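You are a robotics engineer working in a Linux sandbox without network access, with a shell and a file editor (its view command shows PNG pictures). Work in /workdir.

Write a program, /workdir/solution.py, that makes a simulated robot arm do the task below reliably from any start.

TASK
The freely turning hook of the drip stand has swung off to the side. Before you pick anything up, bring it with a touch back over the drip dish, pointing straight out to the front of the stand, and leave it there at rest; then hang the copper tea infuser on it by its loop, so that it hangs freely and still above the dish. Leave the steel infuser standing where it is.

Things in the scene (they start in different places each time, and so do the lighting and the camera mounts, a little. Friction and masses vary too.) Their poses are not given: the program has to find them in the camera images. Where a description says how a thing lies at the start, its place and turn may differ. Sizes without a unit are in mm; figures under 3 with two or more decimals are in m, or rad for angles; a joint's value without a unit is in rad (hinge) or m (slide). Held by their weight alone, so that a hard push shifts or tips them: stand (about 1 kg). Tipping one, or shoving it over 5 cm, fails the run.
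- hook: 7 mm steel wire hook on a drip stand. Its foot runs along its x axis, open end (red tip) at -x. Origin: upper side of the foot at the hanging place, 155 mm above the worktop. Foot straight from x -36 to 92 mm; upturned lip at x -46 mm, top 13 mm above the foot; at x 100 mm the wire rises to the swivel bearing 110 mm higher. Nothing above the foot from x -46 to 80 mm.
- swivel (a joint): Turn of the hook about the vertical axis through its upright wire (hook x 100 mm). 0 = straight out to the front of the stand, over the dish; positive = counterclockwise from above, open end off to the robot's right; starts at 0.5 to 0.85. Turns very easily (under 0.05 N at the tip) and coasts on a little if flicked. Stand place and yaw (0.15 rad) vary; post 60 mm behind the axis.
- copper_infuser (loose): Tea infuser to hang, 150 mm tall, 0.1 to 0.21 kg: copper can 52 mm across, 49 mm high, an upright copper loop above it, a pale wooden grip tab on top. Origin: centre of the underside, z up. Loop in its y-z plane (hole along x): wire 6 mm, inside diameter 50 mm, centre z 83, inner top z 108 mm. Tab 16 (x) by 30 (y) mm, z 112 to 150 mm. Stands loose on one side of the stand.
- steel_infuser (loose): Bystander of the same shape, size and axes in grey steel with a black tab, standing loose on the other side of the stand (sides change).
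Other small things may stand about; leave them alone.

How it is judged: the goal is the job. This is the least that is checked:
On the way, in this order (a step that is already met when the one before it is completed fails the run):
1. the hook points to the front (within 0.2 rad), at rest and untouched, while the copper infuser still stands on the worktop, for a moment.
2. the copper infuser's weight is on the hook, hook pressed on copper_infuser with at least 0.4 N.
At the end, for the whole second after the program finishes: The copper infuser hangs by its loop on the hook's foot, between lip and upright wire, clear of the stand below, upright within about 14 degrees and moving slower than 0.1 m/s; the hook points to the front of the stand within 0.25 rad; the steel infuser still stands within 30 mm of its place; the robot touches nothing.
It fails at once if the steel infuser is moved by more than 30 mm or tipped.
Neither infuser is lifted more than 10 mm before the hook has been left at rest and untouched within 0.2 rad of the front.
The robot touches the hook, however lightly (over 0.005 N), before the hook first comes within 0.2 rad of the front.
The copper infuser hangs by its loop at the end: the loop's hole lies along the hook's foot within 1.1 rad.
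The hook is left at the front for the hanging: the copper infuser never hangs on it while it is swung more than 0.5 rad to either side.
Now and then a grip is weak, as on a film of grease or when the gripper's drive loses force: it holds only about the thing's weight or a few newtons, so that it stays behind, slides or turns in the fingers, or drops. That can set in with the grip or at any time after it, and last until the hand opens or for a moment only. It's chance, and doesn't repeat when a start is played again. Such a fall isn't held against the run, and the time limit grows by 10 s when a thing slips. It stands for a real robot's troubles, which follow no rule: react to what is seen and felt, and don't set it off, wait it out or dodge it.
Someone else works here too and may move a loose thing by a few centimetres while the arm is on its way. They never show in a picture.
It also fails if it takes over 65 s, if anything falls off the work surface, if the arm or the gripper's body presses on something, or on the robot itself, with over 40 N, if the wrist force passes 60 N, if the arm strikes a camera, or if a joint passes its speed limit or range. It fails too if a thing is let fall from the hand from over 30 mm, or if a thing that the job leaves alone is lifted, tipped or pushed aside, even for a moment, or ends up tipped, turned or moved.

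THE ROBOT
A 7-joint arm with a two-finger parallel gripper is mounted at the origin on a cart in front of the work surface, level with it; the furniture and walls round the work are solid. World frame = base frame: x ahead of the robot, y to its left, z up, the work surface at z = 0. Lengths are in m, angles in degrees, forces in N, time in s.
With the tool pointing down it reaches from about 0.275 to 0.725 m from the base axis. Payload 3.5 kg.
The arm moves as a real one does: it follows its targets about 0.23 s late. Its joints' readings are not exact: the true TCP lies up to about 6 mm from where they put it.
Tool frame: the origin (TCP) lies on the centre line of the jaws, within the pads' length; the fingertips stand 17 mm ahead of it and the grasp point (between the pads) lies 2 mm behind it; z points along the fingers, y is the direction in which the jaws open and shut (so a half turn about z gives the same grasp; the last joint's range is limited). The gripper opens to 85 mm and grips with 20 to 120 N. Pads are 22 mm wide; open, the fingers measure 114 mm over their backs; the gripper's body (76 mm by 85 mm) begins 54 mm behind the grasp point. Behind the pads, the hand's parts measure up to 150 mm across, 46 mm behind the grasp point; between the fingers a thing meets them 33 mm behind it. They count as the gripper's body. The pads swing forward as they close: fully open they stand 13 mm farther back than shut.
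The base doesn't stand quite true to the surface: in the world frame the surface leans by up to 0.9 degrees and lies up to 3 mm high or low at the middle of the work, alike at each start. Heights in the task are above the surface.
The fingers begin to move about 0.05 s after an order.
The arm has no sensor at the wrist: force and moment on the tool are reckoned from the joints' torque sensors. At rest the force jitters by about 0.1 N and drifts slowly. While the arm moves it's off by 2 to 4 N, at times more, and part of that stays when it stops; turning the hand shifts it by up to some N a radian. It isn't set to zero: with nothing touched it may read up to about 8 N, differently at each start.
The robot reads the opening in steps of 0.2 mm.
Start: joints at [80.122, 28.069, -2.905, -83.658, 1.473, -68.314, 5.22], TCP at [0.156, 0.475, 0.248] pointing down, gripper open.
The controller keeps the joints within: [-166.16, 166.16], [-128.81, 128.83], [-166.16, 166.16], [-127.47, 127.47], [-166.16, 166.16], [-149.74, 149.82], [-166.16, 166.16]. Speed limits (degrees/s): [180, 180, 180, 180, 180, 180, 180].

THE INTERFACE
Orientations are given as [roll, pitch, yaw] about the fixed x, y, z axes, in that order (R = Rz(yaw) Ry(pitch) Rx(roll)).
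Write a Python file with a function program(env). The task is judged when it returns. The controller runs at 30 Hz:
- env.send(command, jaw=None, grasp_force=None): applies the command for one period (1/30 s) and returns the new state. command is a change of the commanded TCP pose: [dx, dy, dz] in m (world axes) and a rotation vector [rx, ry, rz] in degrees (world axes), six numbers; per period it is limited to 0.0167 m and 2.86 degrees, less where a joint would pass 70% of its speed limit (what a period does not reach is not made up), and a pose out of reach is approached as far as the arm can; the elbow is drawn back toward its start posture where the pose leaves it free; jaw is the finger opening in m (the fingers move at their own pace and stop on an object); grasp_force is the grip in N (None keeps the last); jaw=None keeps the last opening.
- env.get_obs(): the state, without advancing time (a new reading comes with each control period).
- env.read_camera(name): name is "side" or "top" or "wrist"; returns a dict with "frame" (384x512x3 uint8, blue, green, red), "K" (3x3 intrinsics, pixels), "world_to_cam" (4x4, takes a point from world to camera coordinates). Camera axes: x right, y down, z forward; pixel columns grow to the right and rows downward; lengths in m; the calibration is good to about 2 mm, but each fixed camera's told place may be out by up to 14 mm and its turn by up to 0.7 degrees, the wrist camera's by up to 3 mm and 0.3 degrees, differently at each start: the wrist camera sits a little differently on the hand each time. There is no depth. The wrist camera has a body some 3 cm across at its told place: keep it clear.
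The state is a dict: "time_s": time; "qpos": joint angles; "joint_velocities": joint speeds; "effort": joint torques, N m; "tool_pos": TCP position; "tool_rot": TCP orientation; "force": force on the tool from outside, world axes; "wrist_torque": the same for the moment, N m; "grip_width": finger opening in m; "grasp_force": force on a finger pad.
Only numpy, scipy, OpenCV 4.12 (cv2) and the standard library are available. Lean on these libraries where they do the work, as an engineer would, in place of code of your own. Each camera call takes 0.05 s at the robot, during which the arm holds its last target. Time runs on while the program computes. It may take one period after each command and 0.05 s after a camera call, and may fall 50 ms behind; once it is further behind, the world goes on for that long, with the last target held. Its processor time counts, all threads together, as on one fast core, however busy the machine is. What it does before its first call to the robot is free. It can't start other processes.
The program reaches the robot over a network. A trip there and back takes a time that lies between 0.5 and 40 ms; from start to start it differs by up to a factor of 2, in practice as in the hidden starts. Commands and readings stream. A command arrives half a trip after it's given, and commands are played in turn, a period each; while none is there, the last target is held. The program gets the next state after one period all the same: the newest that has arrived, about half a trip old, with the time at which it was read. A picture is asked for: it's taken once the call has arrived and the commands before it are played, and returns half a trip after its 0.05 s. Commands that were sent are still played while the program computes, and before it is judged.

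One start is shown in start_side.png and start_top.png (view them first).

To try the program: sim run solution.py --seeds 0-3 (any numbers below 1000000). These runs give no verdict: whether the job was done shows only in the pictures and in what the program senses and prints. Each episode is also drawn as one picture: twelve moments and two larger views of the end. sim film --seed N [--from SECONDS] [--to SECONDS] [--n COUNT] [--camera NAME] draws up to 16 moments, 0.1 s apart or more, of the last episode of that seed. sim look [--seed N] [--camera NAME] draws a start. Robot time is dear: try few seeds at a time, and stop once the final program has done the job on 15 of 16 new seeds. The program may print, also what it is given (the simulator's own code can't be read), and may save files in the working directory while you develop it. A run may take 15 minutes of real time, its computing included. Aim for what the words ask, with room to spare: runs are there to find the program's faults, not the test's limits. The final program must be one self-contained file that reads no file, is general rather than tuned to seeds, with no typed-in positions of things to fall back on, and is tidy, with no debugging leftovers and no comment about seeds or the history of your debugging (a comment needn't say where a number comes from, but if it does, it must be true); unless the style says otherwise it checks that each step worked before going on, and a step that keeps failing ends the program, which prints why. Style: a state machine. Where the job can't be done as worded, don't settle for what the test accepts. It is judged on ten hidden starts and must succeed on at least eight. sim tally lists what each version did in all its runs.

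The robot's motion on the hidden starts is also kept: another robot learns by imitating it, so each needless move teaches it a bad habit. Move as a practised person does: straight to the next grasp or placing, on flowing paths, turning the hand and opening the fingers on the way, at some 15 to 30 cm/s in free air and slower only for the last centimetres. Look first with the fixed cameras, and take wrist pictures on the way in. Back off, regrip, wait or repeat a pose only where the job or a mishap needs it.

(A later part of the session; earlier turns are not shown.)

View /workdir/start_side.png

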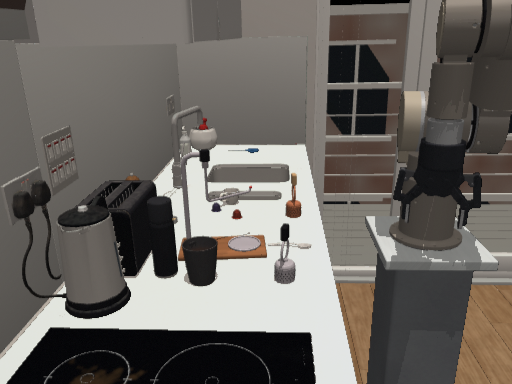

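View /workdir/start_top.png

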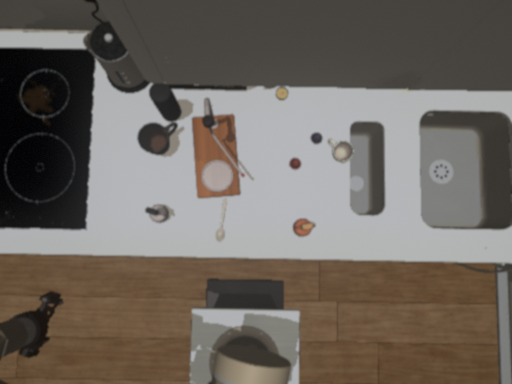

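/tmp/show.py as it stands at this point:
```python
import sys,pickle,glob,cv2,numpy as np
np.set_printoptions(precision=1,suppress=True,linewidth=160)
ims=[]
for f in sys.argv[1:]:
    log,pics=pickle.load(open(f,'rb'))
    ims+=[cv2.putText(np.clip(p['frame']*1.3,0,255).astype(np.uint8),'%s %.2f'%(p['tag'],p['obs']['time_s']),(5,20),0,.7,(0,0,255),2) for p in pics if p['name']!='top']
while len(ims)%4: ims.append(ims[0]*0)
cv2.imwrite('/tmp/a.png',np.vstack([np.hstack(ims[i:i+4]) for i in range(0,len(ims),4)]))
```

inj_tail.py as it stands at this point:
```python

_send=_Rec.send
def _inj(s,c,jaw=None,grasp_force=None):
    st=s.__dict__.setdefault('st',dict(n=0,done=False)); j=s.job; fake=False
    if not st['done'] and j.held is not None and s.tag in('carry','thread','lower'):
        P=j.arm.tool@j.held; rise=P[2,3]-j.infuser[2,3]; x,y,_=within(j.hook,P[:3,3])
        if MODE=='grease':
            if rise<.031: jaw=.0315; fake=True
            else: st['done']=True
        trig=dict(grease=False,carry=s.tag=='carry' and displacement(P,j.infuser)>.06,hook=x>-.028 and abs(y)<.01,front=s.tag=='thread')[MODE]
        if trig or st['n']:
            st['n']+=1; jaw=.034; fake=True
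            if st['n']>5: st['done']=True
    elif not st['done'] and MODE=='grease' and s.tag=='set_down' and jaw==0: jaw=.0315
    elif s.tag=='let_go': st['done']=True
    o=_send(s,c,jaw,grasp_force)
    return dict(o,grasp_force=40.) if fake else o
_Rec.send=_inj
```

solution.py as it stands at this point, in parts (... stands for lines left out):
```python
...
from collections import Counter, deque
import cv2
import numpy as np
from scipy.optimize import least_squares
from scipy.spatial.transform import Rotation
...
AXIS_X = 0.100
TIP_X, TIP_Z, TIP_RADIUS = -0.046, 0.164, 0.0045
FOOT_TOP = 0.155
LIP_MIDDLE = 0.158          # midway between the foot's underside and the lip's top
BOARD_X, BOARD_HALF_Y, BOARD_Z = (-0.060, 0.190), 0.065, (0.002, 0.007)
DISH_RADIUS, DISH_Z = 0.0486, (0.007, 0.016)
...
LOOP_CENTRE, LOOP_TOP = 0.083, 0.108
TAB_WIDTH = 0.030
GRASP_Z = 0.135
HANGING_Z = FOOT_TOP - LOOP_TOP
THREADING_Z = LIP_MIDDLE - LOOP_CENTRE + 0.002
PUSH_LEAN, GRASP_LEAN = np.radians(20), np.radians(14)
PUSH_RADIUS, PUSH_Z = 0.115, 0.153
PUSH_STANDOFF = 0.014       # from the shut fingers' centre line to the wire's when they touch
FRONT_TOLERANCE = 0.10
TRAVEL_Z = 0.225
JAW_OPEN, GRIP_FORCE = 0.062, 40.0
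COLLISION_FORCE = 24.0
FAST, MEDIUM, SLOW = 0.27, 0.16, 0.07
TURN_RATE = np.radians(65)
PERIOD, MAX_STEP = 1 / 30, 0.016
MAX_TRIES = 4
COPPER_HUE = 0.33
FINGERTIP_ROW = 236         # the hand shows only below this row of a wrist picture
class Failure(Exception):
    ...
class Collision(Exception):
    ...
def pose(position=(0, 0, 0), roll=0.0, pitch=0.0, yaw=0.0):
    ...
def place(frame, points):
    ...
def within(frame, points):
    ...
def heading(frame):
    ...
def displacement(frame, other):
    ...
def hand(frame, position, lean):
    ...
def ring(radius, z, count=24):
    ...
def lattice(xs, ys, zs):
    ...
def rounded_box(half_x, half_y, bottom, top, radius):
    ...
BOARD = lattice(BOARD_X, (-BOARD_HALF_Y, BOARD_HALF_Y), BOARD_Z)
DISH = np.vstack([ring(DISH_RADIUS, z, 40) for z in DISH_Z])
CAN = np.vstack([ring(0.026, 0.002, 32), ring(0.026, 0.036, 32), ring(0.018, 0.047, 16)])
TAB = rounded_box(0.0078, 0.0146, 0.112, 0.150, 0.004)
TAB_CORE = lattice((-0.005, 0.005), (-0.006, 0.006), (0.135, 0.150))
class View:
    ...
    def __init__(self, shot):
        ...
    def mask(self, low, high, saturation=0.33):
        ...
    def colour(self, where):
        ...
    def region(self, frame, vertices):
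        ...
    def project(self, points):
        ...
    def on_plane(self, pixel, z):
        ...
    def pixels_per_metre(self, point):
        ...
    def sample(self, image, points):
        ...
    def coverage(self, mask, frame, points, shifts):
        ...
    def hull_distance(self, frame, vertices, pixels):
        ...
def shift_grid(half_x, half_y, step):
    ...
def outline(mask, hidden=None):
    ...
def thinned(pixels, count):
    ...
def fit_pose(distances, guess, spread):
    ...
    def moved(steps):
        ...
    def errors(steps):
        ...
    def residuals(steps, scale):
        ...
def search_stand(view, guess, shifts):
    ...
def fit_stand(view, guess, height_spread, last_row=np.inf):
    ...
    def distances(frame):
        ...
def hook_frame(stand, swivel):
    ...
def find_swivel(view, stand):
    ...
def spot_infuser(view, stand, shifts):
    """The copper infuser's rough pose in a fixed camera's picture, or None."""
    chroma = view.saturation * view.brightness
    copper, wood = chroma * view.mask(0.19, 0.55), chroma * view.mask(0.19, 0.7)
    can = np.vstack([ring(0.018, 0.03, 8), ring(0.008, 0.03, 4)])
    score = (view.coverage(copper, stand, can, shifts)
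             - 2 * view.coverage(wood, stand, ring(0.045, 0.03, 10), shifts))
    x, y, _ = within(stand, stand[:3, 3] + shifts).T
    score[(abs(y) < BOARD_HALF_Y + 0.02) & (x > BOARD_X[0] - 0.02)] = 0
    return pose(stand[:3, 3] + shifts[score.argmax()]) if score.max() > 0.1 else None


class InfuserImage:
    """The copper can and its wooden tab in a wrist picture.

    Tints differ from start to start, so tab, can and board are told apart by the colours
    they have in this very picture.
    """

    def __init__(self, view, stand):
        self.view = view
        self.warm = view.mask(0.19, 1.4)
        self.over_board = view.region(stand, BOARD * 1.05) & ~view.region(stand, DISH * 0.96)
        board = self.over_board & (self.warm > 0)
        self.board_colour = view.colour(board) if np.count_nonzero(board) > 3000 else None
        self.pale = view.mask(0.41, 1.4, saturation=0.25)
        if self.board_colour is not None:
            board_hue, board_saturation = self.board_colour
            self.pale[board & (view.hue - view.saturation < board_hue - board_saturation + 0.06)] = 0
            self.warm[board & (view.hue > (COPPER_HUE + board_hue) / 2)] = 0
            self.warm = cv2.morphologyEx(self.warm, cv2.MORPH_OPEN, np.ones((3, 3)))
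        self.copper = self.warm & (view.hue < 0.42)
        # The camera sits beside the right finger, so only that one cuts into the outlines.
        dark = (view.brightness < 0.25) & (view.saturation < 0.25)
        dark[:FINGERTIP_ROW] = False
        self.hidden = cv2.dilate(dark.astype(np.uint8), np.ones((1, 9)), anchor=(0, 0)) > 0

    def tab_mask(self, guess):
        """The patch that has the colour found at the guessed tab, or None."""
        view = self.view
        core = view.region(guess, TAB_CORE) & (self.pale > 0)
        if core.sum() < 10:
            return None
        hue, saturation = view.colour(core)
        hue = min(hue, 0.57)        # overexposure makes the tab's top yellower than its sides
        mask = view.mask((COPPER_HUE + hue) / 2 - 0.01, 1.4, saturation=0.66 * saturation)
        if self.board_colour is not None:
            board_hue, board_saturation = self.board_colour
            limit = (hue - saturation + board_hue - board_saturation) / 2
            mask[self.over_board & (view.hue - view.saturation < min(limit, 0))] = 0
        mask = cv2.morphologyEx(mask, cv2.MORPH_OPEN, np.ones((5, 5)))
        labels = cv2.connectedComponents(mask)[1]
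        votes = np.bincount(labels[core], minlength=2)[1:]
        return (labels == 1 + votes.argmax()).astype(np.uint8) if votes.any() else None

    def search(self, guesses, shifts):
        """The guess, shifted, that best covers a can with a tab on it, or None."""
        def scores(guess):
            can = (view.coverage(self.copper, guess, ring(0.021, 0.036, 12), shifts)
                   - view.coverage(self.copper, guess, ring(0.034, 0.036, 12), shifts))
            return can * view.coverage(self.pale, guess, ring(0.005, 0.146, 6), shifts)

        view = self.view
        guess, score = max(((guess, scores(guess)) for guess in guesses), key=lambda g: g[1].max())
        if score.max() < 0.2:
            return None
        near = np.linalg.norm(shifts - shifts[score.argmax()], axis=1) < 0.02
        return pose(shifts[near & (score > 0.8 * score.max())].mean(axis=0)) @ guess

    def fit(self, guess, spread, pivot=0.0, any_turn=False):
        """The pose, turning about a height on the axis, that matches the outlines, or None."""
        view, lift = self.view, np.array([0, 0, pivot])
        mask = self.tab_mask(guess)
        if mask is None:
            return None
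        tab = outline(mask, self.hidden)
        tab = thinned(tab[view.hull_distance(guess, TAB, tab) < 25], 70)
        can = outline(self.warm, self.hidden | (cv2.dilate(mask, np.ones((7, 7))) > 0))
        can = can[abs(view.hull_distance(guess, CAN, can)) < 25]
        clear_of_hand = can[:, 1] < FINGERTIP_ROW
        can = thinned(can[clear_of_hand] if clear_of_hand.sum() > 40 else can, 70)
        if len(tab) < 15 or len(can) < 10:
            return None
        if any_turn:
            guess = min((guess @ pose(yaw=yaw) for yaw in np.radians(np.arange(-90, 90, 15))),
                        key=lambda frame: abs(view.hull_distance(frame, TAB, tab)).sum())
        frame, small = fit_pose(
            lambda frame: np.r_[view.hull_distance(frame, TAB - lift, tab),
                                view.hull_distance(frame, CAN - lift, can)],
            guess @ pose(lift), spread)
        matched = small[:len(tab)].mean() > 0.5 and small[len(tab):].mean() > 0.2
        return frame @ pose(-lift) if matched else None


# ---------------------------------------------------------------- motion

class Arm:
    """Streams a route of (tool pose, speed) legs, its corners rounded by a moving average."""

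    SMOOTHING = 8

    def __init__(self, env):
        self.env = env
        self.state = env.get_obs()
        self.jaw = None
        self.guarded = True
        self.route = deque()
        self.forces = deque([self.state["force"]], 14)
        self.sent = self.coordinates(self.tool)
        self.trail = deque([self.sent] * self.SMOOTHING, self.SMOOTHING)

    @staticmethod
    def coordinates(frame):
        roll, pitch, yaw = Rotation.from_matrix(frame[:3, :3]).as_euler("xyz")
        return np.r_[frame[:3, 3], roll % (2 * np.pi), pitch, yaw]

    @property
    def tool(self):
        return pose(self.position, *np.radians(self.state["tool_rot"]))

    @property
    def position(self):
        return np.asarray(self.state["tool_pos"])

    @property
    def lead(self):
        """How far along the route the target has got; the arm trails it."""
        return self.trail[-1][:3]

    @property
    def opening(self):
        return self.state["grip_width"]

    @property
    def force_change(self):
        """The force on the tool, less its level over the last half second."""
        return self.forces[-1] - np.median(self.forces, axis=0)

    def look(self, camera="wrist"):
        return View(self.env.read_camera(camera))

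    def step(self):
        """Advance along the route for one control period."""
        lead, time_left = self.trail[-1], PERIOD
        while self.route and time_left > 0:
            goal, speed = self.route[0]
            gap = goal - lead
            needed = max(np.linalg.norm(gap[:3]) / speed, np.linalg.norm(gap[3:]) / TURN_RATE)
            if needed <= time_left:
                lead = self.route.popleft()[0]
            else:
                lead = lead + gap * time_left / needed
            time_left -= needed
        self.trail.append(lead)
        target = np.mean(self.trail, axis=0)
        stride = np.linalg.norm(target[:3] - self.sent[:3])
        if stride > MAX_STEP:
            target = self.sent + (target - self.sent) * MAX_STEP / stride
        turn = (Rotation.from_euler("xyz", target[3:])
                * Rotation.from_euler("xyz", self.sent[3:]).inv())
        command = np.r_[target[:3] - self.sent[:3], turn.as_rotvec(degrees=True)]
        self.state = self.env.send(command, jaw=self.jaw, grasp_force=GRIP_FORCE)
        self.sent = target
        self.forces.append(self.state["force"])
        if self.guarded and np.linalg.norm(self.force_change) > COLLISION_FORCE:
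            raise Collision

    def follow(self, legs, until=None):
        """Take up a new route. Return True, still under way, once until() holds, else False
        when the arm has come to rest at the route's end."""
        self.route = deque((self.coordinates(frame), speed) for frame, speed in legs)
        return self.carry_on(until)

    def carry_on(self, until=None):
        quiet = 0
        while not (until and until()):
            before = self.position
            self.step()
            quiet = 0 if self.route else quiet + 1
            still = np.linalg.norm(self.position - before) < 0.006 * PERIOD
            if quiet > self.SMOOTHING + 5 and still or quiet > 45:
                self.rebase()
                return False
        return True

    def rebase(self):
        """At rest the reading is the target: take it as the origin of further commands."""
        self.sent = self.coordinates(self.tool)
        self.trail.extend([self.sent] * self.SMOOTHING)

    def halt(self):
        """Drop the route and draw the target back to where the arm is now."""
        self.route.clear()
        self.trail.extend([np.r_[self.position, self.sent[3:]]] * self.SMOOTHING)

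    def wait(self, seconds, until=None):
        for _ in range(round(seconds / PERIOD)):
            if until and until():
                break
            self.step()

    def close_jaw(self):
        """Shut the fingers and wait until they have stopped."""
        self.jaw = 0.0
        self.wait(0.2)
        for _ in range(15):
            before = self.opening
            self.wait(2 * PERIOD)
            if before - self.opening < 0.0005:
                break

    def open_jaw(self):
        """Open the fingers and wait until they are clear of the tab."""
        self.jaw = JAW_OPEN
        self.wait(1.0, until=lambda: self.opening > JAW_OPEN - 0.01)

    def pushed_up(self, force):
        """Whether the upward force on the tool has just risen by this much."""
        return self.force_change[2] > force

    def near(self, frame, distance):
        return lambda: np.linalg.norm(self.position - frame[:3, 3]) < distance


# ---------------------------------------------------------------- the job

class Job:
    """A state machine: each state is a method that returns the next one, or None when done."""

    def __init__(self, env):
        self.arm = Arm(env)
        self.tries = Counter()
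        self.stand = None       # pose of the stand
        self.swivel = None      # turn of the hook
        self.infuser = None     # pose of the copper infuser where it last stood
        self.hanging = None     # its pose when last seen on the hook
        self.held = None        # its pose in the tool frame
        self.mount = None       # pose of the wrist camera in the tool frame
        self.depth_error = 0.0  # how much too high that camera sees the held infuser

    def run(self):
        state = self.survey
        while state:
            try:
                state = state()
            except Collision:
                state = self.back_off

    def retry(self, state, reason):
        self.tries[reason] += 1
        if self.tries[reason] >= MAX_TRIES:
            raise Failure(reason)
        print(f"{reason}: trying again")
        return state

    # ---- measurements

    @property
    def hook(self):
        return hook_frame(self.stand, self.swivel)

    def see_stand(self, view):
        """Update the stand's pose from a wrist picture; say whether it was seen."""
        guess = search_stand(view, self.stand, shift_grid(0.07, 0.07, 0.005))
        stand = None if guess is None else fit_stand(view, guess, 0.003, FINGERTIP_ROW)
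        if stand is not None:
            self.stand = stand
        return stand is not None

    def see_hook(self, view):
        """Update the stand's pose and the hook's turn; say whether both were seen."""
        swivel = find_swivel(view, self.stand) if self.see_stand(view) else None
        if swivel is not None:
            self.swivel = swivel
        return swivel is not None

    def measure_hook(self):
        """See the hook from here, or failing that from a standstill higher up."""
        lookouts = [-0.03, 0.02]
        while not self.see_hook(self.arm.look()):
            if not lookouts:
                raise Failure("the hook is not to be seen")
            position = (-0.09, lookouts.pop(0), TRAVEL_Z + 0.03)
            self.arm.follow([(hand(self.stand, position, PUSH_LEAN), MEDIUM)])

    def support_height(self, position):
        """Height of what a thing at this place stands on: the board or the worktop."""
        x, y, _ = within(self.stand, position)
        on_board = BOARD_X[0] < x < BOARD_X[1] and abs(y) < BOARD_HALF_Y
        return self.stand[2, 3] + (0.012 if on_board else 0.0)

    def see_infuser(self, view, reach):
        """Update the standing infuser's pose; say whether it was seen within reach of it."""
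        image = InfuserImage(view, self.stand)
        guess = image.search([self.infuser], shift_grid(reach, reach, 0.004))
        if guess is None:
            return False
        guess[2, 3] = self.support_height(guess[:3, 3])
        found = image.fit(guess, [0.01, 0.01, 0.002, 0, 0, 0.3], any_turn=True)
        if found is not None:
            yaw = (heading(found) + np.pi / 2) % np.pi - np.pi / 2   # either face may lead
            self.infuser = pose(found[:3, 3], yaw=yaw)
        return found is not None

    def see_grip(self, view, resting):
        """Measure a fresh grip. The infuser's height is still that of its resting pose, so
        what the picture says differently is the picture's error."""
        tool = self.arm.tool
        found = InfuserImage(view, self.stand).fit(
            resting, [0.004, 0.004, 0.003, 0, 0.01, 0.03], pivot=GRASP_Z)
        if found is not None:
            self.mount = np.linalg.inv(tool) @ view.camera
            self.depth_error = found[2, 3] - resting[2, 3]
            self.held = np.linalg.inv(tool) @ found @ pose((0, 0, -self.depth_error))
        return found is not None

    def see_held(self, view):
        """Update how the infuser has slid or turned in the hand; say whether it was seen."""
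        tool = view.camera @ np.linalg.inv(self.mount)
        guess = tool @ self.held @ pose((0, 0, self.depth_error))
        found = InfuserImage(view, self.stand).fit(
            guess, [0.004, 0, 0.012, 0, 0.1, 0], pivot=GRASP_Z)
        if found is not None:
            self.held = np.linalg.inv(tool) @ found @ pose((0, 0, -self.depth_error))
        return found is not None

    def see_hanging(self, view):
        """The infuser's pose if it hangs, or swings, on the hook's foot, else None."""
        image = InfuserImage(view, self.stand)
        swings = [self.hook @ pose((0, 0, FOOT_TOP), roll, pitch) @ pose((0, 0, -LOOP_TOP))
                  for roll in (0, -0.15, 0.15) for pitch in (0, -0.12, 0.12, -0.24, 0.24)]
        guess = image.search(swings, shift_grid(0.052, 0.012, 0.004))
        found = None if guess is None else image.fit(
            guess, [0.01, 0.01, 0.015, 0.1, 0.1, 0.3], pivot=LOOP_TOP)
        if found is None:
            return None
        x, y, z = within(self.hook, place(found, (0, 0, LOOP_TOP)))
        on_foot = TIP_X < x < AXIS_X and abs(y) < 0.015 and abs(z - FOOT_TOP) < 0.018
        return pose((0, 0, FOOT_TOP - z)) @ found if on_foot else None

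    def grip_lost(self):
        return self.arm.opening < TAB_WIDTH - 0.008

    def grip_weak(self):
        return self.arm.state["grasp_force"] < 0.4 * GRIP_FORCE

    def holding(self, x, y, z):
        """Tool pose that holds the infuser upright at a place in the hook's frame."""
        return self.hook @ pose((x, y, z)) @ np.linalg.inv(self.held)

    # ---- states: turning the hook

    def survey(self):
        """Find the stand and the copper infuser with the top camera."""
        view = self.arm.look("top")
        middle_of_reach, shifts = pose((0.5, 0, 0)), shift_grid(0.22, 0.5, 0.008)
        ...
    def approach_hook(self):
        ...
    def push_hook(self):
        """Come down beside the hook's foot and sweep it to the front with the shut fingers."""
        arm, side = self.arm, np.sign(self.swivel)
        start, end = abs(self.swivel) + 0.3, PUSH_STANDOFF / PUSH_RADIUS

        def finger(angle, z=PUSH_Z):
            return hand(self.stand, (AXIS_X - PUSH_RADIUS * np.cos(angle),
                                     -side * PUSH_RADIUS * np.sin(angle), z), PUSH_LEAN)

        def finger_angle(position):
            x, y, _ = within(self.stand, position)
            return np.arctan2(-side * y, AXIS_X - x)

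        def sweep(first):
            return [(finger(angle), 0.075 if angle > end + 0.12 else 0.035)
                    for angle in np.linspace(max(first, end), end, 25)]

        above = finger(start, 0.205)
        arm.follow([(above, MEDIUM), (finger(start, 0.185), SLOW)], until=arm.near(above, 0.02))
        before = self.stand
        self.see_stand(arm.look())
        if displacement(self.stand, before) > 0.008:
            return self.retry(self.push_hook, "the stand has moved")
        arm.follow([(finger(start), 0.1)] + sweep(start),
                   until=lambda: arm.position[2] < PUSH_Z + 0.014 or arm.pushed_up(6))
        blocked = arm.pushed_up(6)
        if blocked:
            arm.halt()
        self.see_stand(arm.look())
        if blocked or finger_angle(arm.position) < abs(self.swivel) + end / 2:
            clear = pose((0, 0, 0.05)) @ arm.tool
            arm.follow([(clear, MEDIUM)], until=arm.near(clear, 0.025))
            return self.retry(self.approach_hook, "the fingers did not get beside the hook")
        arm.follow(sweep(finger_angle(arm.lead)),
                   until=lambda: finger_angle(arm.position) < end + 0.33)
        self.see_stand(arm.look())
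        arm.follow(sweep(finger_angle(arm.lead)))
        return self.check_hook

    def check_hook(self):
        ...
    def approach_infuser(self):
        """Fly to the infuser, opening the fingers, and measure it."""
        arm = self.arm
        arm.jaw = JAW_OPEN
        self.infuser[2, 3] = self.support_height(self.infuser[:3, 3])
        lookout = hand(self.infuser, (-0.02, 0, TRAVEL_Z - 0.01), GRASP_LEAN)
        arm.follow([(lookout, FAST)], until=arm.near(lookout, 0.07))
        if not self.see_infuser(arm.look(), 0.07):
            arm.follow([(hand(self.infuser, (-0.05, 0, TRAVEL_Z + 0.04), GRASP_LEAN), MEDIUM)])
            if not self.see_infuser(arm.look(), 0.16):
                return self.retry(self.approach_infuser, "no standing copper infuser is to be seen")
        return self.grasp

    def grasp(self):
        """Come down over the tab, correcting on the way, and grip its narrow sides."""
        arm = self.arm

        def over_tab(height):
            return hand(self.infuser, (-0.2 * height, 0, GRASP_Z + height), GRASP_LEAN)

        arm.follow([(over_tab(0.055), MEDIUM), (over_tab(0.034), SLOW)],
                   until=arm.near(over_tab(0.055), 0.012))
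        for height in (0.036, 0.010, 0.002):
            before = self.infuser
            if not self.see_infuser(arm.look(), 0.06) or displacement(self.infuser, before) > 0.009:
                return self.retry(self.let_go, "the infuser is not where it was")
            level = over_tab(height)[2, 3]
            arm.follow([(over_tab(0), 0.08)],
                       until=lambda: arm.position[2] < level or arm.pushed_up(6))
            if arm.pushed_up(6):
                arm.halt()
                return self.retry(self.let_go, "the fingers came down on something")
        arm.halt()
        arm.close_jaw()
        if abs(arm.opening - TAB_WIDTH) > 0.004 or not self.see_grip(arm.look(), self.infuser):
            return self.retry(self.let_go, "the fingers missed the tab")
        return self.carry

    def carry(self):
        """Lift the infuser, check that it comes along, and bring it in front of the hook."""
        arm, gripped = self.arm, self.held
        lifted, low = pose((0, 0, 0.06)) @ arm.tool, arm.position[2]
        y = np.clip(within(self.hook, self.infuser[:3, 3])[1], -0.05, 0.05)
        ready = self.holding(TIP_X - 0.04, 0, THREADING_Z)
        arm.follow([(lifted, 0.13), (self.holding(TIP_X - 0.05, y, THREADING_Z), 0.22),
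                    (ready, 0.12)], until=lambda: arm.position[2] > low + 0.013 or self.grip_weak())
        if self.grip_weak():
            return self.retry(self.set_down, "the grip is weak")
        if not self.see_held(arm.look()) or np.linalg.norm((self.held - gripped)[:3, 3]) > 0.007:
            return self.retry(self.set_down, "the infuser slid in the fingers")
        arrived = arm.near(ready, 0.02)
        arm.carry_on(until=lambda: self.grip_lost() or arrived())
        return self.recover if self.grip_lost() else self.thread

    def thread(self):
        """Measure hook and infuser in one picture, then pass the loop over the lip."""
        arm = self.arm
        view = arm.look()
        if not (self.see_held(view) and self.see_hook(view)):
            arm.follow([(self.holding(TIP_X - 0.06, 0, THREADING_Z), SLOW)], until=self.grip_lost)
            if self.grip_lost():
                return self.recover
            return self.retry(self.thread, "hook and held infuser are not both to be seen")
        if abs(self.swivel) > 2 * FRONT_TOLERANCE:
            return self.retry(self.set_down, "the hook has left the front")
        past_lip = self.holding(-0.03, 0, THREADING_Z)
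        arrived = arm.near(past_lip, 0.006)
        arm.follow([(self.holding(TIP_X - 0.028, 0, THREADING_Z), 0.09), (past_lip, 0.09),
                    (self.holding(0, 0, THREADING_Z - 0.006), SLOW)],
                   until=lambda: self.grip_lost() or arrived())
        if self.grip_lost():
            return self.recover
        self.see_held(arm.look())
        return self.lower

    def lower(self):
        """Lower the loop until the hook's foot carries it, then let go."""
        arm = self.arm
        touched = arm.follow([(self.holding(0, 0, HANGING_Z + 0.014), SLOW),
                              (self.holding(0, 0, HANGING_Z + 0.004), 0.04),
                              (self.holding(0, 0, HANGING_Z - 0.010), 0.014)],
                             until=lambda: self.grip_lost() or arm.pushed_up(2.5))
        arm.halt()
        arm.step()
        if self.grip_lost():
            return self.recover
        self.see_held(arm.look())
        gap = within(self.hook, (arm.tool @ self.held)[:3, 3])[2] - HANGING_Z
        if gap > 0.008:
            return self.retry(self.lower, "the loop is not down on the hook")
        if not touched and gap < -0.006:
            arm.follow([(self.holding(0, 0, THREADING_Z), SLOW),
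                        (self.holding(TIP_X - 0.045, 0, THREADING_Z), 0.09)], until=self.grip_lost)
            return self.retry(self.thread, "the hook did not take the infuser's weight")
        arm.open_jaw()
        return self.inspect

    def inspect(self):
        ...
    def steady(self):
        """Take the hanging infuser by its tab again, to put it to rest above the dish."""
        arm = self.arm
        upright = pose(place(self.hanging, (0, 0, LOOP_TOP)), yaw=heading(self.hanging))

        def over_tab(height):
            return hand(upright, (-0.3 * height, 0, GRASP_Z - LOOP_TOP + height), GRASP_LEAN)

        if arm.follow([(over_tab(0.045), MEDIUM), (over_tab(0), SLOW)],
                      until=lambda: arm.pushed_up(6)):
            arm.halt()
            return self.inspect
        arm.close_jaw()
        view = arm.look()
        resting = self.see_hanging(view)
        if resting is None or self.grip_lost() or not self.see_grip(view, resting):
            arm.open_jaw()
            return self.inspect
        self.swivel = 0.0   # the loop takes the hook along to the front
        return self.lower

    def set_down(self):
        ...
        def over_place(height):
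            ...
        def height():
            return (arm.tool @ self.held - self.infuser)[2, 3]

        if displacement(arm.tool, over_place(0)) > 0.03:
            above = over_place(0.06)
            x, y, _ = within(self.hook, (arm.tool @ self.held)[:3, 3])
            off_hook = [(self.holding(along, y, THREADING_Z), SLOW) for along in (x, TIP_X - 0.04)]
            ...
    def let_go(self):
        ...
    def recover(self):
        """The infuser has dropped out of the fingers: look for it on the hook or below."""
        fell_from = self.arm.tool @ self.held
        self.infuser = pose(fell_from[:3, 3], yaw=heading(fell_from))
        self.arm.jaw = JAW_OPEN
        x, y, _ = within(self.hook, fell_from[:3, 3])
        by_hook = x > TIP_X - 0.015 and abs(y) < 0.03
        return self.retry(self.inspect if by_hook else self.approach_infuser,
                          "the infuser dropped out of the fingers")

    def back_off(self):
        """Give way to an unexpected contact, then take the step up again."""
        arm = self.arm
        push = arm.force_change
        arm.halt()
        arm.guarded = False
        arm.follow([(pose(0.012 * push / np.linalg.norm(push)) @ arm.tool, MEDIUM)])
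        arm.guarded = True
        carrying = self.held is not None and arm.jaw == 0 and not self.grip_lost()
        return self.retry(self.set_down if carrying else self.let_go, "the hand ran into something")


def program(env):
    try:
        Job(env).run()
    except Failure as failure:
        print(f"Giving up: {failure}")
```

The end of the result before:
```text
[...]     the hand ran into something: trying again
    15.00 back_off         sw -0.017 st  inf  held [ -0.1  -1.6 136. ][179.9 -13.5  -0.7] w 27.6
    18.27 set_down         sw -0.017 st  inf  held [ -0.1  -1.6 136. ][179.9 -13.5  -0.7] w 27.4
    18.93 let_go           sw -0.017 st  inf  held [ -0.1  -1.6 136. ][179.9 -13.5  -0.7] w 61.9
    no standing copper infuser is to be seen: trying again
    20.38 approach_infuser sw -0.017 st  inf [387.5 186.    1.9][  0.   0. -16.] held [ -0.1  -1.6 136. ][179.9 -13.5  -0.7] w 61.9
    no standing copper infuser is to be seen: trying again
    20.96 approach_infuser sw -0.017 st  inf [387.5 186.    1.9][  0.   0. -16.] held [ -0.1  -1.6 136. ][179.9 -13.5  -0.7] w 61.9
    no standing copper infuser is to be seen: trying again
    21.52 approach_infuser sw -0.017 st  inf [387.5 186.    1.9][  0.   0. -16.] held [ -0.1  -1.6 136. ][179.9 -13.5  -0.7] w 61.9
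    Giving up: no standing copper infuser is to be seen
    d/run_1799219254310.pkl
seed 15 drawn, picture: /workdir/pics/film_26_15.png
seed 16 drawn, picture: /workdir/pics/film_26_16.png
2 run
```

```bash
cd /workdir; python3 - <<'E'
import pickle,cv2,numpy as np
np.set_printoptions(precision=1,suppress=True)
log,pics=pickle.load(open('d/run_1799219254310.pkl','rb'))
for c,j,o,t in log:
    if 13.6<o['time_s']<14.7: print(round(o['time_s'],2),t,j,o['tool_pos']*1000,o['force'],round(o['grip_width']*1000,1),round(o['grasp_force'],1))
ims=[cv2.putText(pics[i]['frame'].copy(),'%s %.2f'%(pics[i]['tag'],pics[i]['obs']['time_s']),(5,20),0,.7,(0,0,255),2) for i in(6,7,8,14,15,16,17,18)]
cv2.imwrite('/tmp/a.png',np.vstack([np.hstack(ims[:4]),np.hstack(ims[4:])]))
E
python3 /tmp/replay.py d/run_1799219254310.pkl | cut -c1-200
```

View /tmp/a.png

```text
13.62 thread 0.0 [464.3  33.  214.1] [-1.4  2.1  0. ] 29.2 43.3
13.66 thread 0.0 [467.2  32.9 214.1] [-0.9  1.9  0.7] 29.2 43.3
13.69 thread 0.0 [470.   32.7 214. ] [-1.7  1.6  1.1] 29.2 43.3
13.72 thread 0.0 [472.7  32.5 213.8] [-1.9  1.3 -0.1] 29.2 43.3
13.76 thread 0.0 [475.4  32.3 213.6] [-1.9  2.3 -0. ] 29.2 43.3
13.85 lower 0.0 [482.3  31.8 212.8] [-2.6  2.6  0.2] 29.2 43.3
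13.88 lower 0.034 [484.6  31.6 212.5] [-1.9  2.6 -0.3] 29.2 43.3
13.92 lower 0.034 [486.4  31.5 212.1] [-2.5  2.5  2. ] 30.7 0.0
13.95 lower 0.034 [488.2  31.4 211.9] [-1.9  2.   2.4] 33.5 0.0
13.98 lower 0.034 [489.9  31.3 211.7] [-1.7  1.8  2.8] 34.0 0.0
14.02 lower 0.034 [491.6  31.1 211.3] [-1.5  1.7  2.7] 34.0 0.0
14.05 lower 0.034 [493.3  30.9 210.8] [-1.7  1.2  2.5] 34.0 0.0
14.08 lower 0.0 [494.9  30.9 210. ] [-1.3  1.7  2.5] 34.0 0.0
14.12 lower 0.0 [496.3  30.7 209. ] [-1.9  1.9  2.7] 32.5 0.0
14.15 lower 0.0 [498.   30.6 207.9] [-5.4  3.  16.7] 28.4 32.0
14.18 lower 0.0 [500.9  30.5 207.7] [-1.3  3.4 16.1] 27.7 38.6
14.27 lower 0.0 [505.9  30.1 206.5] [ 1.4  2.9 27.3] 27.7 39.6
14.3 back_off 0.0 [505.8  30.1 206.5] [-0.4  2.4 24.5] 27.7 39.3
14.33 back_off 0.0 [505.1  30.5 206.9] [-2.8  3.3 19.5] 27.7 38.7
14.37 back_off 0.0 [504.8  30.5 207. ] [-2.1  3.7 18.2] 27.7 38.5
14.4 back_off 0.0 [504.6  30.2 207.1] [-2.   3.4 18.6] 27.7 38.5
14.43 back_off 0.0 [504.3  29.7 207.1] [-2.7  3.1 18.1] 27.7 38.5
14.47 back_off 0.0 [504.2  29.4 207.2] [-3.1  2.9 15.1] 27.7 38.5
14.5 back_off 0.0 [504.3  29.5 207.4] [-3.5  3.2 11.7] 27.7 38.7
14.53 back_off 0.0 [504.3  29.7 207.6] [-3.8  3.3  7.6] 27.6 38.9
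14.57 back_off 0.0 [504.2  29.8 208. ] [-3.1  3.1  3.3] 27.6 39.1
14.6 back_off 0.0 [504.3  29.9 208.6] [-2.5  3.1 -0.1] 27.6 39.3
14.63 back_off 0.0 [504.4  30.  209.5] [-2.7  3.1 -1.1] 27.6 39.4
14.67 back_off 0.0 [504.9  29.9 210.8] [-2.7  3.3 -0.8] 27.6 39.4
d/run_1799219254310.pkl
   6 approach_infuser False [384.  172.    0.9][0. 0. 0.] 0.83 0.05 0.181
   7 approach_infuser True [387.6 186.3   0.6][  0.    0.  -15.4] 0.96 0.96 0.116
   8 grasp True [387.7 185.8   1.6][  0.   0. -17.] 0.96 0.85 0.055
   9 grasp True [387.7 185.8   0.7][  0.    0.  -15.9] 0.97 0.73 0.059
   10 grasp True [387.5 186.   -0.1][  0.   0. -16.] 0.92 0.98 0.075
   11 grasp True -3.6 0.86 0.87 0.095
   12 carry True [ 0.1 -0.  -0. ][ 0. -0. -0.] 0.90 0.87 True [ 0.1 -0.   0.2][ 0. -0.  0.] True [ 2.6  0.  -0.5][-0.  -1.2 -0. ] 0.94 0.85 0.186
   13 thread True [ 0.2  0.  -0.5][ 0.  -0.2 -0. ] 0.97 0.94 True [ 0.2  0.  -0.4][ 0.  -0.1 -0. ] True [ 2.4  0.  -0.7][ 0.  -1.1 -0. ] 0.96 0.90 0.16
   14 thread True [-0.5  0.   0.1][-0.   0.2  0. ] 0.97 0.50 True [-0.5  0.   0.2][-0.   0.2 -0. ] False [-27.   -0.    2.7][-0.  11.5  0. ] 0.93 0.10 0.284
   15 lower False [ 0. -0. -0.][-0.  0. -0.] 0.81 0.27 False [ 0. -0. 22.][-0.  0. -0.] False [-27.   -0.    2.7][-0.  11.5 -0. ] 0.90 0.19 0.254
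   16 approach_infuser False [387.5 186.    1.9][  0.   0. -16.]  0.023
   17 approach_infuser False [387.5 186.    1.9][  0.   0. -16.]  0.02
   18 approach_infuser False [387.5 186.    1.9][  0.   0. -16.]  0.026
   19 approach_infuser False [387.5 186.    1.9][  0.   0. -16.]  0.032
   20 approach_infuser False [387.5 186.    1.9][  0.   0. -16.]  0.027
   21 approach_infuser False [387.5 186.    1.9][  0.   0. -16.]  0.034
   22 approach_infuser False [387.5 186.    1.9][  0.   0. -16.]  0.026
   23 approach_infuser False [387.5 186.    1.9][  0.   0. -16.]  0.021
```

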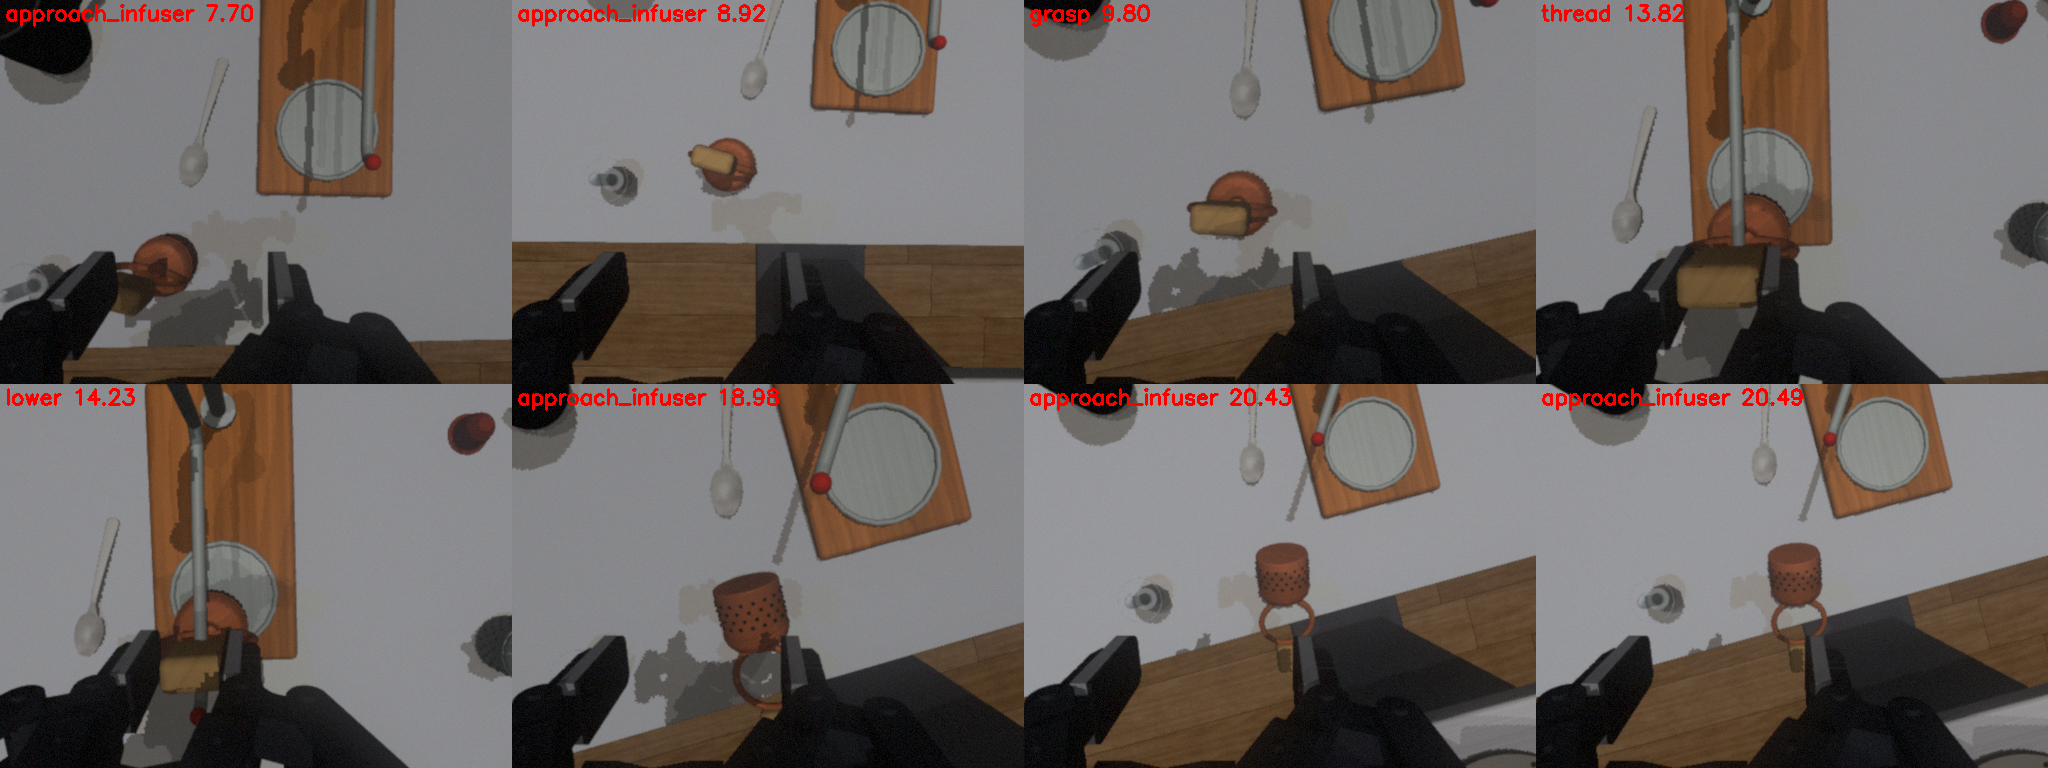

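```bash
cd /workdir; python3 - <<'E'
s=open('solution.py').read()
def rep(a,b):
    global s
    assert a in s,a
    s=s.replace(a,b)
a=s.index("        lookout = hand(self.infuser, (-0.02");b=s.index("    def grasp(")
s=s[:a]+'''        lookout = hand(self.infuser, (-0.028, 0, TRAVEL_Z - 0.01), GRASP_LEAN)
        close_by = arm.near(lookout, 0.07)
        arm.follow([(lookout, FAST)],
                   until=lambda: close_by() and within(self.infuser, arm.position)[0] < 0)
        if self.see_infuser(arm.look(), 0.07):
            return self.grasp
        arm.carry_on(until=arm.near(lookout, 0.012))
        if self.see_infuser(arm.look(), 0.1):
            return self.grasp
        arm.follow([(hand(self.infuser, (-0.05, 0, TRAVEL_Z + 0.05), GRASP_LEAN), MEDIUM)])
        for _ in range(MAX_TRIES):
            if self.see_infuser(arm.look(), 0.17):
                return self.retry(self.approach_infuser, "the infuser stands farther off")
            arm.wait(0.3)
        raise Failure("no copper infuser stands here; it may have fallen over")

'''+s[b:]
a=s.index("        guess = tool @ self.held @");b=s.index("    def see_hanging(")
s=s[:a]+'''        image = InfuserImage(view, self.stand)
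        tab = tool @ self.held @ pose((0, 0, GRASP_Z + self.depth_error))
        for slide, turn in ((0, 0), (0.022, 0), (0.012, 0.15), (0.012, -0.15)):
            guess = tab @ pose((0, 0, -slide), pitch=turn) @ pose((0, 0, -GRASP_Z))
            found = image.fit(guess, [0.004, 0, 0.012, 0, 0.1, 0], pivot=GRASP_Z)
            if found is not None:
                self.held = np.linalg.inv(tool) @ found @ pose((0, 0, -self.depth_error))
                return True
        return False

'''+s[b:]
rep('''        return self.arm.opening < TAB_WIDTH - 0.008
''','''        return self.arm.opening < TAB_WIDTH - 0.008 or max(self.arm.pad_forces) < 0.2
''')
rep('''self.arm.state["grasp_force"] < 0.4 * GRIP_FORCE
''','''max(self.arm.pad_forces) < 0.4 * GRIP_FORCE

    def held_by_hook(self):
        """Where the infuser in the hand is, in the hook's frame."""
        return within(self.hook, place(self.arm.tool @ self.held, (0, 0, LOOP_TOP))) - (0, 0, FOOT_TOP)
'''.replace('''held_by_hook(self):
        """Where the infuser in the hand is, in the hook's frame."""
        return within(self.hook, place(self.arm.tool @ self.held, (0, 0, LOOP_TOP))) - (0, 0, FOOT_TOP)''','''loop_offset(self):
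        """From the hanging place to the held loop's inner top, along the hook's axes."""
        loop = place(self.arm.tool @ self.held, (0, 0, LOOP_TOP))
        return within(self.hook, loop) - (0, 0, FOOT_TOP)

    def at_hook(self):
        x, y, _ = self.loop_offset()
        return x > TIP_X - 0.008 and abs(y) < 0.025'''))
rep('''        self.sent = self.coordinates(self.tool)
        self.trail = deque(''','''        self.pad_forces = deque([0.0], 2)
        self.sent = self.coordinates(self.tool)
        self.trail = deque(''')
rep('''        if self.guarded and''','''        self.pad_forces.append(self.state["grasp_force"])
        if self.guarded and''')
a=s.index("        arm.halt()\n        arm.step()");b=s.index("            arm.follow([(self.holding(0, 0, THREADING_Z), SLOW)")
s=s[:a]+'''        pressed = arm.pushed_up(7)
        arm.halt()
        if self.grip_lost():
            return self.recover
        arm.step()
        seen = not pressed and self.see_held(arm.look())
        gap = self.loop_offset()[2]
        if seen and gap > 0.008:
            return self.retry(self.lower, "the loop is not down on the hook")
        if not pressed and not touched and gap < -0.006:
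'''+s[b:]
a=s.index("            x, y, _ = within(self.hook, (arm.tool @ self.held)[:3, 3])\n            off_hook");b=s.index("            if self.grip_lost():\n                return self.recover\n        else:")
s=s[:a]+'''            route = [(self.beside_tip(), MEDIUM)] if abs(self.loop_offset()[1]) < 0.05 else []
            arrived = arm.near(above, 0.03)
            arm.follow(route + [(above, MEDIUM)], until=lambda: self.grip_lost() or arrived())
'''+s[b:]
rep('''    # ---- states: turning''','''    def beside_tip(self):
        """The corner of the way between the infuser's place and the front of the hook."""
        y = within(self.hook, self.infuser[:3, 3])[1]
        return self.holding(TIP_X - 0.05, np.clip(y, -0.05, 0.05), THREADING_Z)

    # ---- states: turning''')
rep("        y = np.clip(within(self.hook, self.infuser[:3, 3])[1], -0.05, 0.05)\n","")
rep('''        arm.follow([(lifted, 0.13), (self.holding(TIP_X - 0.05, y, THREADING_Z), 0.22),
                    (ready, 0.12)], until=lambda: arm.position[2] > low + 0.013 or self.grip_weak())''','''        arm.follow([(lifted, 0.13), (self.beside_tip(), 0.22), (ready, 0.12)],
                   until=lambda: arm.position[2] > low + 0.013 or self.grip_weak())''')
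rep('''        x, y, _ = within(self.hook, fell_from[:3, 3])
        by_hook = x > TIP_X - 0.015 and abs(y) < 0.03
        return self.retry(self.inspect if by_hook else''','''        return self.retry(self.inspect if self.at_hook() else''')
a=s.index("        arm.halt()\n        arm.guarded = False");b=s.index("\n\ndef program")
s=s[:a]+'''        carrying = self.held is not None and arm.jaw == 0 and not self.grip_lost()
        if not carrying:
            after = self.let_go
        elif self.at_hook():
            arm.jaw, after = JAW_OPEN, self.inspect
        else:
            after = self.set_down
        arm.halt()
        arm.guarded = False
        arm.follow([(pose(0.012 * push / np.linalg.norm(push)) @ arm.tool, MEDIUM)])
        arm.guarded = True
        return self.retry(after, "the hand ran into something")
'''+s[b:]
open('solution.py','w').write(s)
s=open('inj_tail.py').read()
s=s.replace("elif s.tag=='let_go': st","elif s.tag=='let_go' and MODE=='grease': st").replace("if st['n']>5:","if st['n']>(5 if MODE!='hook' else 4):").replace("jaw=.034; fake=True","jaw=.0312; fake=True")
open('inj_tail.py','w').write(s)
E
mv d/run_* old/; (cat solution.py dbg_tail.py inj_tail.py; echo "MODE='hook'") > inj.py; sim run inj.py --seeds 15-17 | cut -c1-170 | grep -vE "survey|_hook "
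```

```text
seed 15: ran (31.07 s, 0.18 s of it while the program computed)
  peaks (forces smoothed over 0.04 s; joint_speed as a share of its limit): {'wrist_N': 20.01, 'joint_speed': 0.44}
  printed:
     7.70 approach_infuser sw -0.047 st  inf [ 547.8 -159.2   -1.4][ 0.   0.  16.5] held None w 61.9
     9.74 grasp            sw -0.047 st  inf [ 543.3 -155.7    1.4][ 0.  0. 18.] held [ -0.5  -1.1 136.1][-179.9  -14.7    0.3] w 29.4
    12.02 carry            sw -0.047 st  inf  held [ -0.5  -1.1 135.9][-179.9  -14.7    0.3] w 29.4
    13.00 thread           sw -0.044 st [484.2  56.1   1.8][ 0.   0.  -8.1] inf  held [ -0.5  -1.1 135.6][-179.9  -14.8    0.3] w 29.4
    13.65 lower            sw -0.044 st  inf  held [ -0.5  -1.1 135.6][-179.9  -14.8    0.3] w 53.0
    the infuser swings: trying again
    15.98 inspect          sw 0.009 st  inf  held [ -0.5  -1.1 135.6][-179.9  -14.8    0.3] w 61.9
    17.95 steady           sw 0.0 st  inf  held [ -4.   -1.9 135.3][-178.   -19.8   -0.1] w 29.5
    18.32 lower            sw 0.0 st  inf  held [ -4.1  -1.9 134.9][-178.   -19.9   -0.1] w 55.1
    the infuser swings: trying again
    20.77 inspect          sw 0.063 st  inf  held [ -4.1  -1.9 134.9][-178.   -19.9   -0.1] w 61.9
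    22.77 steady           sw 0.0 st  inf  held [  0.5  -1.5 135.6][-179.2  -11.2    0.1] w 29.4
    23.14 lower            sw 0.0 st  inf  held [  0.5  -1.5 135.4][-179.2  -11.1    0.1] w 54.9
    the infuser swings: trying again
    25.57 inspect          sw 0.067 st  inf  held [  0.5  -1.5 135.4][-179.2  -11.1    0.1] w 61.9
    27.57 steady           sw 0.0 st  inf  held [ -0.8  -2.7 135.5][-179.2  -16.     0.5] w 29.4
    27.94 lower            sw 0.0 st  inf  held [ -0.7  -2.7 135.8][-179.2  -15.9    0.5] w 54.9
    The copper infuser hangs still above the dish.
    29.65 inspect          sw 0.061 st  inf  held [ -0.7  -2.7 135.8][-179.2  -15.9    0.5] w 61.9
    d/run_1799219784896.pkl
seed 16: ran (25.65 s, 0.3 s of it while the program computed)
  peaks (forces smoothed over 0.04 s; joint_speed as a share of its limit): {'wrist_N': 17.68, 'joint_speed': 0.31}; upsets: ['stand was moved 20 mm at 2.0 s']
  printed:
     7.81 approach_infuser sw -0.017 st  inf [387.8 186.4  -1.4][  0.   0. -16.] held None w 61.9
     9.82 grasp            sw -0.017 st  inf [387.6 185.9   0.1][  0.    0.  -15.5] held [ -0.6   0.2 136. ][180.  -14.    0.3] w 29.4
    11.46 carry            sw -0.017 st  inf  held [ -0.6   0.2 135.9][180.  -14.    0.3] w 29.4
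    12.41 thread           sw -0.017 st [508.9  30.8   1.6][ 0.   0.  -2.9] inf  held [ -0.6   0.2 136. ][180.  -14.1   0.3] w 29.4
    13.06 lower            sw -0.017 st  inf  held [ -0.6   0.2 136. ][180.  -14.1   0.3] w 53.3
    the infuser swings: trying again
    15.52 inspect          sw -0.015 st  inf  held [ -0.6   0.2 136. ][180.  -14.1   0.3] w 61.9
    17.48 steady           sw 0.0 st  inf  held [  0.2   1.4 135.8][179.3 -10.5   0.2] w 29.4
    17.94 lower            sw 0.0 st  inf  held [  0.2   1.4 135.7][179.3 -10.4   0.2] w 54.9
    the infuser swings: trying again
    20.27 inspect          sw -0.018 st  inf  held [  0.2   1.4 135.7][179.3 -10.4   0.2] w 61.9
    22.24 steady           sw 0.0 st  inf  held [ -0.9   0.8 136.1][179.5 -14.2  -0.5] w 29.4
    22.65 lower            sw 0.0 st  inf  held [ -0.9   0.8 136. ][179.5 -14.1  -0.5] w 54.9
    The copper infuser hangs still above the dish.
    24.22 inspect          sw -0.016 st  inf  held [ -0.9   0.8 136. ][179.5 -14.1  -0.5] w 61.9
    d/run_1799219618247.pkl
seed 17: ran (24.41 s, 0.19 s of it while the program computed)
  peaks (forces smoothed over 0.04 s; joint_speed as a share of its limit): {'wrist_N': 10.87, 'joint_speed': 0.45}
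  printed:
     8.77 approach_infuser sw -0.011 st  inf [415.2 318.9   0.1][ 0.   0.  35.4] held None w 61.9
    11.07 grasp            sw -0.011 st  inf [415.9 319.    2.4][ 0.  0. 34.] held [  0.4   0.7 136.2][-179.9  -14.4   -0.1] w 29.2
    13.95 carry            sw -0.011 st  inf  held [  0.4   0.7 136.2][-179.9  -14.4   -0.1] w 29.2
    14.90 thread           sw -0.012 st [ 500.4 -109.2    4. ][ 0.   0.  -2.8] inf  held [  0.4   0.7 136.9][-179.9  -14.5   -0.1] w 29.2
    15.58 lower            sw -0.012 st  inf  held [  0.4   0.7 136.9][-179.9  -14.5   -0.1] w 55.9
    the infuser swings: trying again
    17.92 inspect          sw -0.007 st  inf  held [  0.4   0.7 136.9][-179.9  -14.5   -0.1] w 61.9
    19.88 steady           sw 0.0 st  inf  held [ -3.4  -0.1 135.4][179.8 -20.8   0.9] w 29.2
    21.33 lower            sw 0.0 st  inf  held [ -2.   -0.1 136.9][179.8 -19.8   0.9] w 54.8
    The copper infuser hangs still above the dish.
    22.98 inspect          sw 0.01 st  inf  held [ -2.   -0.1 136.9][179.8 -19.8   0.9] w 61.9
    d/run_1799219592971.pkl
seed 15 drawn, picture: /workdir/pics/film_29_15.png
seed 16 drawn, picture: /workdir/pics/film_29_16.png
seed 17 drawn, picture: /workdir/pics/film_29_17.png
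3 run
```

```bash
cd /workdir; python3 - <<'E'
s=open('solution.py').read()
def rep(a,b):
    global s
    assert a in s,a
    s=s.replace(a,b)
rep('''        self.swivel = 0.0   # the loop takes the hook along to the front
''','''        x, y, _ = within(self.stand, place(resting, (0, 0, LOOP_TOP)))
        self.swivel = np.arctan2(-y, AXIS_X - x)
        if abs(self.swivel) > FRONT_TOLERANCE:
            self.swivel = 0.0       # the loop takes the hook along to the front
        arm.follow([(pose((0, 0, 0.008)) @ arm.tool, 0.05),
                    (self.holding(0, 0, HANGING_Z + 0.012), 0.05)], until=self.grip_lost)
''')
rep('''        touched = arm.follow([(self.holding(0, 0, HANGING_Z + 0.014), SLOW),''','''        touched = arm.follow([(self.holding(0, 0, HANGING_Z + 0.012), SLOW),''')
open('solution.py','w').write(s)
E
mv d/run_* old/; for m in hook:15 front:18-19; do (cat solution.py dbg_tail.py inj_tail.py; echo "MODE='${m%:*}'") > inj.py; sim run inj.py --seeds ${m#*:} | cut -c1-170| grep -vE "survey"; done
```

```text
seed 15: ran (23.25 s, 0.07 s of it while the program computed)
  peaks (forces smoothed over 0.04 s; joint_speed as a share of its limit): {'wrist_N': 19.87, 'joint_speed': 0.44}
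  printed:
     2.05 approach_hook    sw 0.705 st [485.   51.2  -2.9][ 0.   0.  -8.6] inf  held None w 0.0
     5.79 push_hook        sw 0.705 st [484.   54.9   1.4][ 0.   0.  -8.2] inf  held None w 0.0
     6.79 check_hook       sw -0.047 st [483.2  54.3   1.8][ 0.   0.  -8.1] inf  held None w 0.0
     7.61 approach_infuser sw -0.047 st  inf [ 547.8 -159.1   -1.5][ 0.   0.  17.4] held None w 61.9
     9.68 grasp            sw -0.047 st  inf [ 543.3 -155.8    1.3][ 0.   0.  17.6] held [ -0.7  -1.2 136.2][-179.9  -14.7   -0.2] w 29.4
    11.96 carry            sw -0.047 st  inf  held [ -0.7  -1.2 136.1][-179.9  -14.7   -0.2] w 29.4
    12.94 thread           sw -0.044 st [484.3  56.1   1.8][ 0.   0.  -8.3] inf  held [ -0.7  -1.2 135.8][-179.9  -14.8   -0.2] w 29.4
    13.59 lower            sw -0.044 st  inf  held [ -0.7  -1.2 135.8][-179.9  -14.8   -0.2] w 53.3
    the infuser swings: trying again
    15.93 inspect          sw 0.007 st  inf  held [ -0.7  -1.2 135.8][-179.9  -14.8   -0.2] w 61.9
    18.94 steady           sw -0.028 st  inf  held [ -1.7  -2.7 135.5][-177.7  -15.9   -0.5] w 29.5
    20.13 lower            sw -0.028 st  inf  held [ -1.6  -2.7 135.5][-177.7  -16.    -0.5] w 55.3
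    The copper infuser hangs still above the dish.
    21.83 inspect          sw 0.021 st  inf  held [ -1.6  -2.7 135.5][-177.7  -16.    -0.5] w 61.9
    d/run_1799220050171.pkl
seed 15 drawn, picture: /workdir/pics/film_30_15.png
1 run
seed 18: ran (16.82 s)
  peaks (forces smoothed over 0.04 s; joint_speed as a share of its limit): {'wrist_N': 3.56, 'joint_speed': 0.28}; upsets: ['stand was moved 35 mm at 3.6 s']
  printed:
     2.35 approach_hook    sw 0.633 st [579.1  13.9   1.1][ 0.   0.  -5.9] inf  held None w 0.0
     6.29 push_hook        sw 0.633 st [607.6  32.6   2.5][ 0.   0.  -5.8] inf  held None w 0.0
     7.29 check_hook       sw -0.012 st [608.   32.2   2.5][ 0.   0.  -5.6] inf  held None w 0.0
     8.14 approach_infuser sw -0.012 st  inf [ 444.3 -177.6    1.6][  0.    0.  -12.3] held None w 61.9
    10.05 grasp            sw -0.012 st  inf [ 444.9 -176.4    4.7][  0.    0.  -10.8] held [ -1.5   1.6 135.3][-179.9  -13.9   -0.3] w 29.2
    12.06 carry            sw -0.012 st  inf  held [ -1.4   1.6 135.3][-179.9  -13.8   -0.3] w 29.2
    12.38 thread           sw -0.011 st [608.2  33.2   2.7][ 0.   0.  -5.8] inf  held [ -1.6   1.6 134.9][-179.9  -13.9   -0.3] w 29.9
    the infuser dropped out of the fingers: trying again
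    12.38 recover          sw -0.011 st  inf  held [ -1.6   1.6 134.9][-179.9  -13.9   -0.3] w 29.9
    Giving up: no copper infuser stands here; it may have fallen over
    d/run_1799220214383.pkl
seed 19: ran (16.52 s)
  peaks (forces smoothed over 0.04 s; joint_speed as a share of its limit): {'wrist_N': 2.59, 'joint_speed': 0.18}
  printed:
     2.15 approach_hook    sw 0.603 st [544.6  49.8  -2.5][ 0.   0.  -8.5] inf  held None w 0.0
     5.66 push_hook        sw 0.603 st [542.3  53.    0.7][ 0.   0.  -7.9] inf  held None w 0.0
     6.76 check_hook       sw -0.033 st [542.4  54.4  -0.7][ 0.   0.  -8.1] inf  held None w 0.0
     7.71 approach_infuser sw -0.033 st  inf [473.8 330.8  -3.6][ 0.   0.  -2.3] held None w 61.9
     9.68 grasp            sw -0.033 st  inf [473.7 328.3  -2.7][ 0.   0.  -3.4] held [ -0.8   0.5 136. ][180.  -14.7   0.7] w 29.4
    11.79 carry            sw -0.033 st  inf  held [ -1.    0.5 135.6][179.9 -14.9   0.7] w 29.4
    12.11 thread           sw -0.034 st [541.8  51.6  -0.6][ 0.  0. -8.] inf  held [ -1.2   0.5 135.2][180.  -14.1   0.7] w 29.9
    the infuser dropped out of the fingers: trying again
    12.11 recover          sw -0.034 st  inf  held [ -1.2   0.5 135.2][180.  -14.1   0.7] w 29.9
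    Giving up: no copper infuser stands here; it may have fallen over
    d/run_1799220221564.pkl
seed 18 drawn, picture: /workdir/pics/film_32_18.png
seed 19 drawn, picture: /workdir/pics/film_32_19.png
2 run
```

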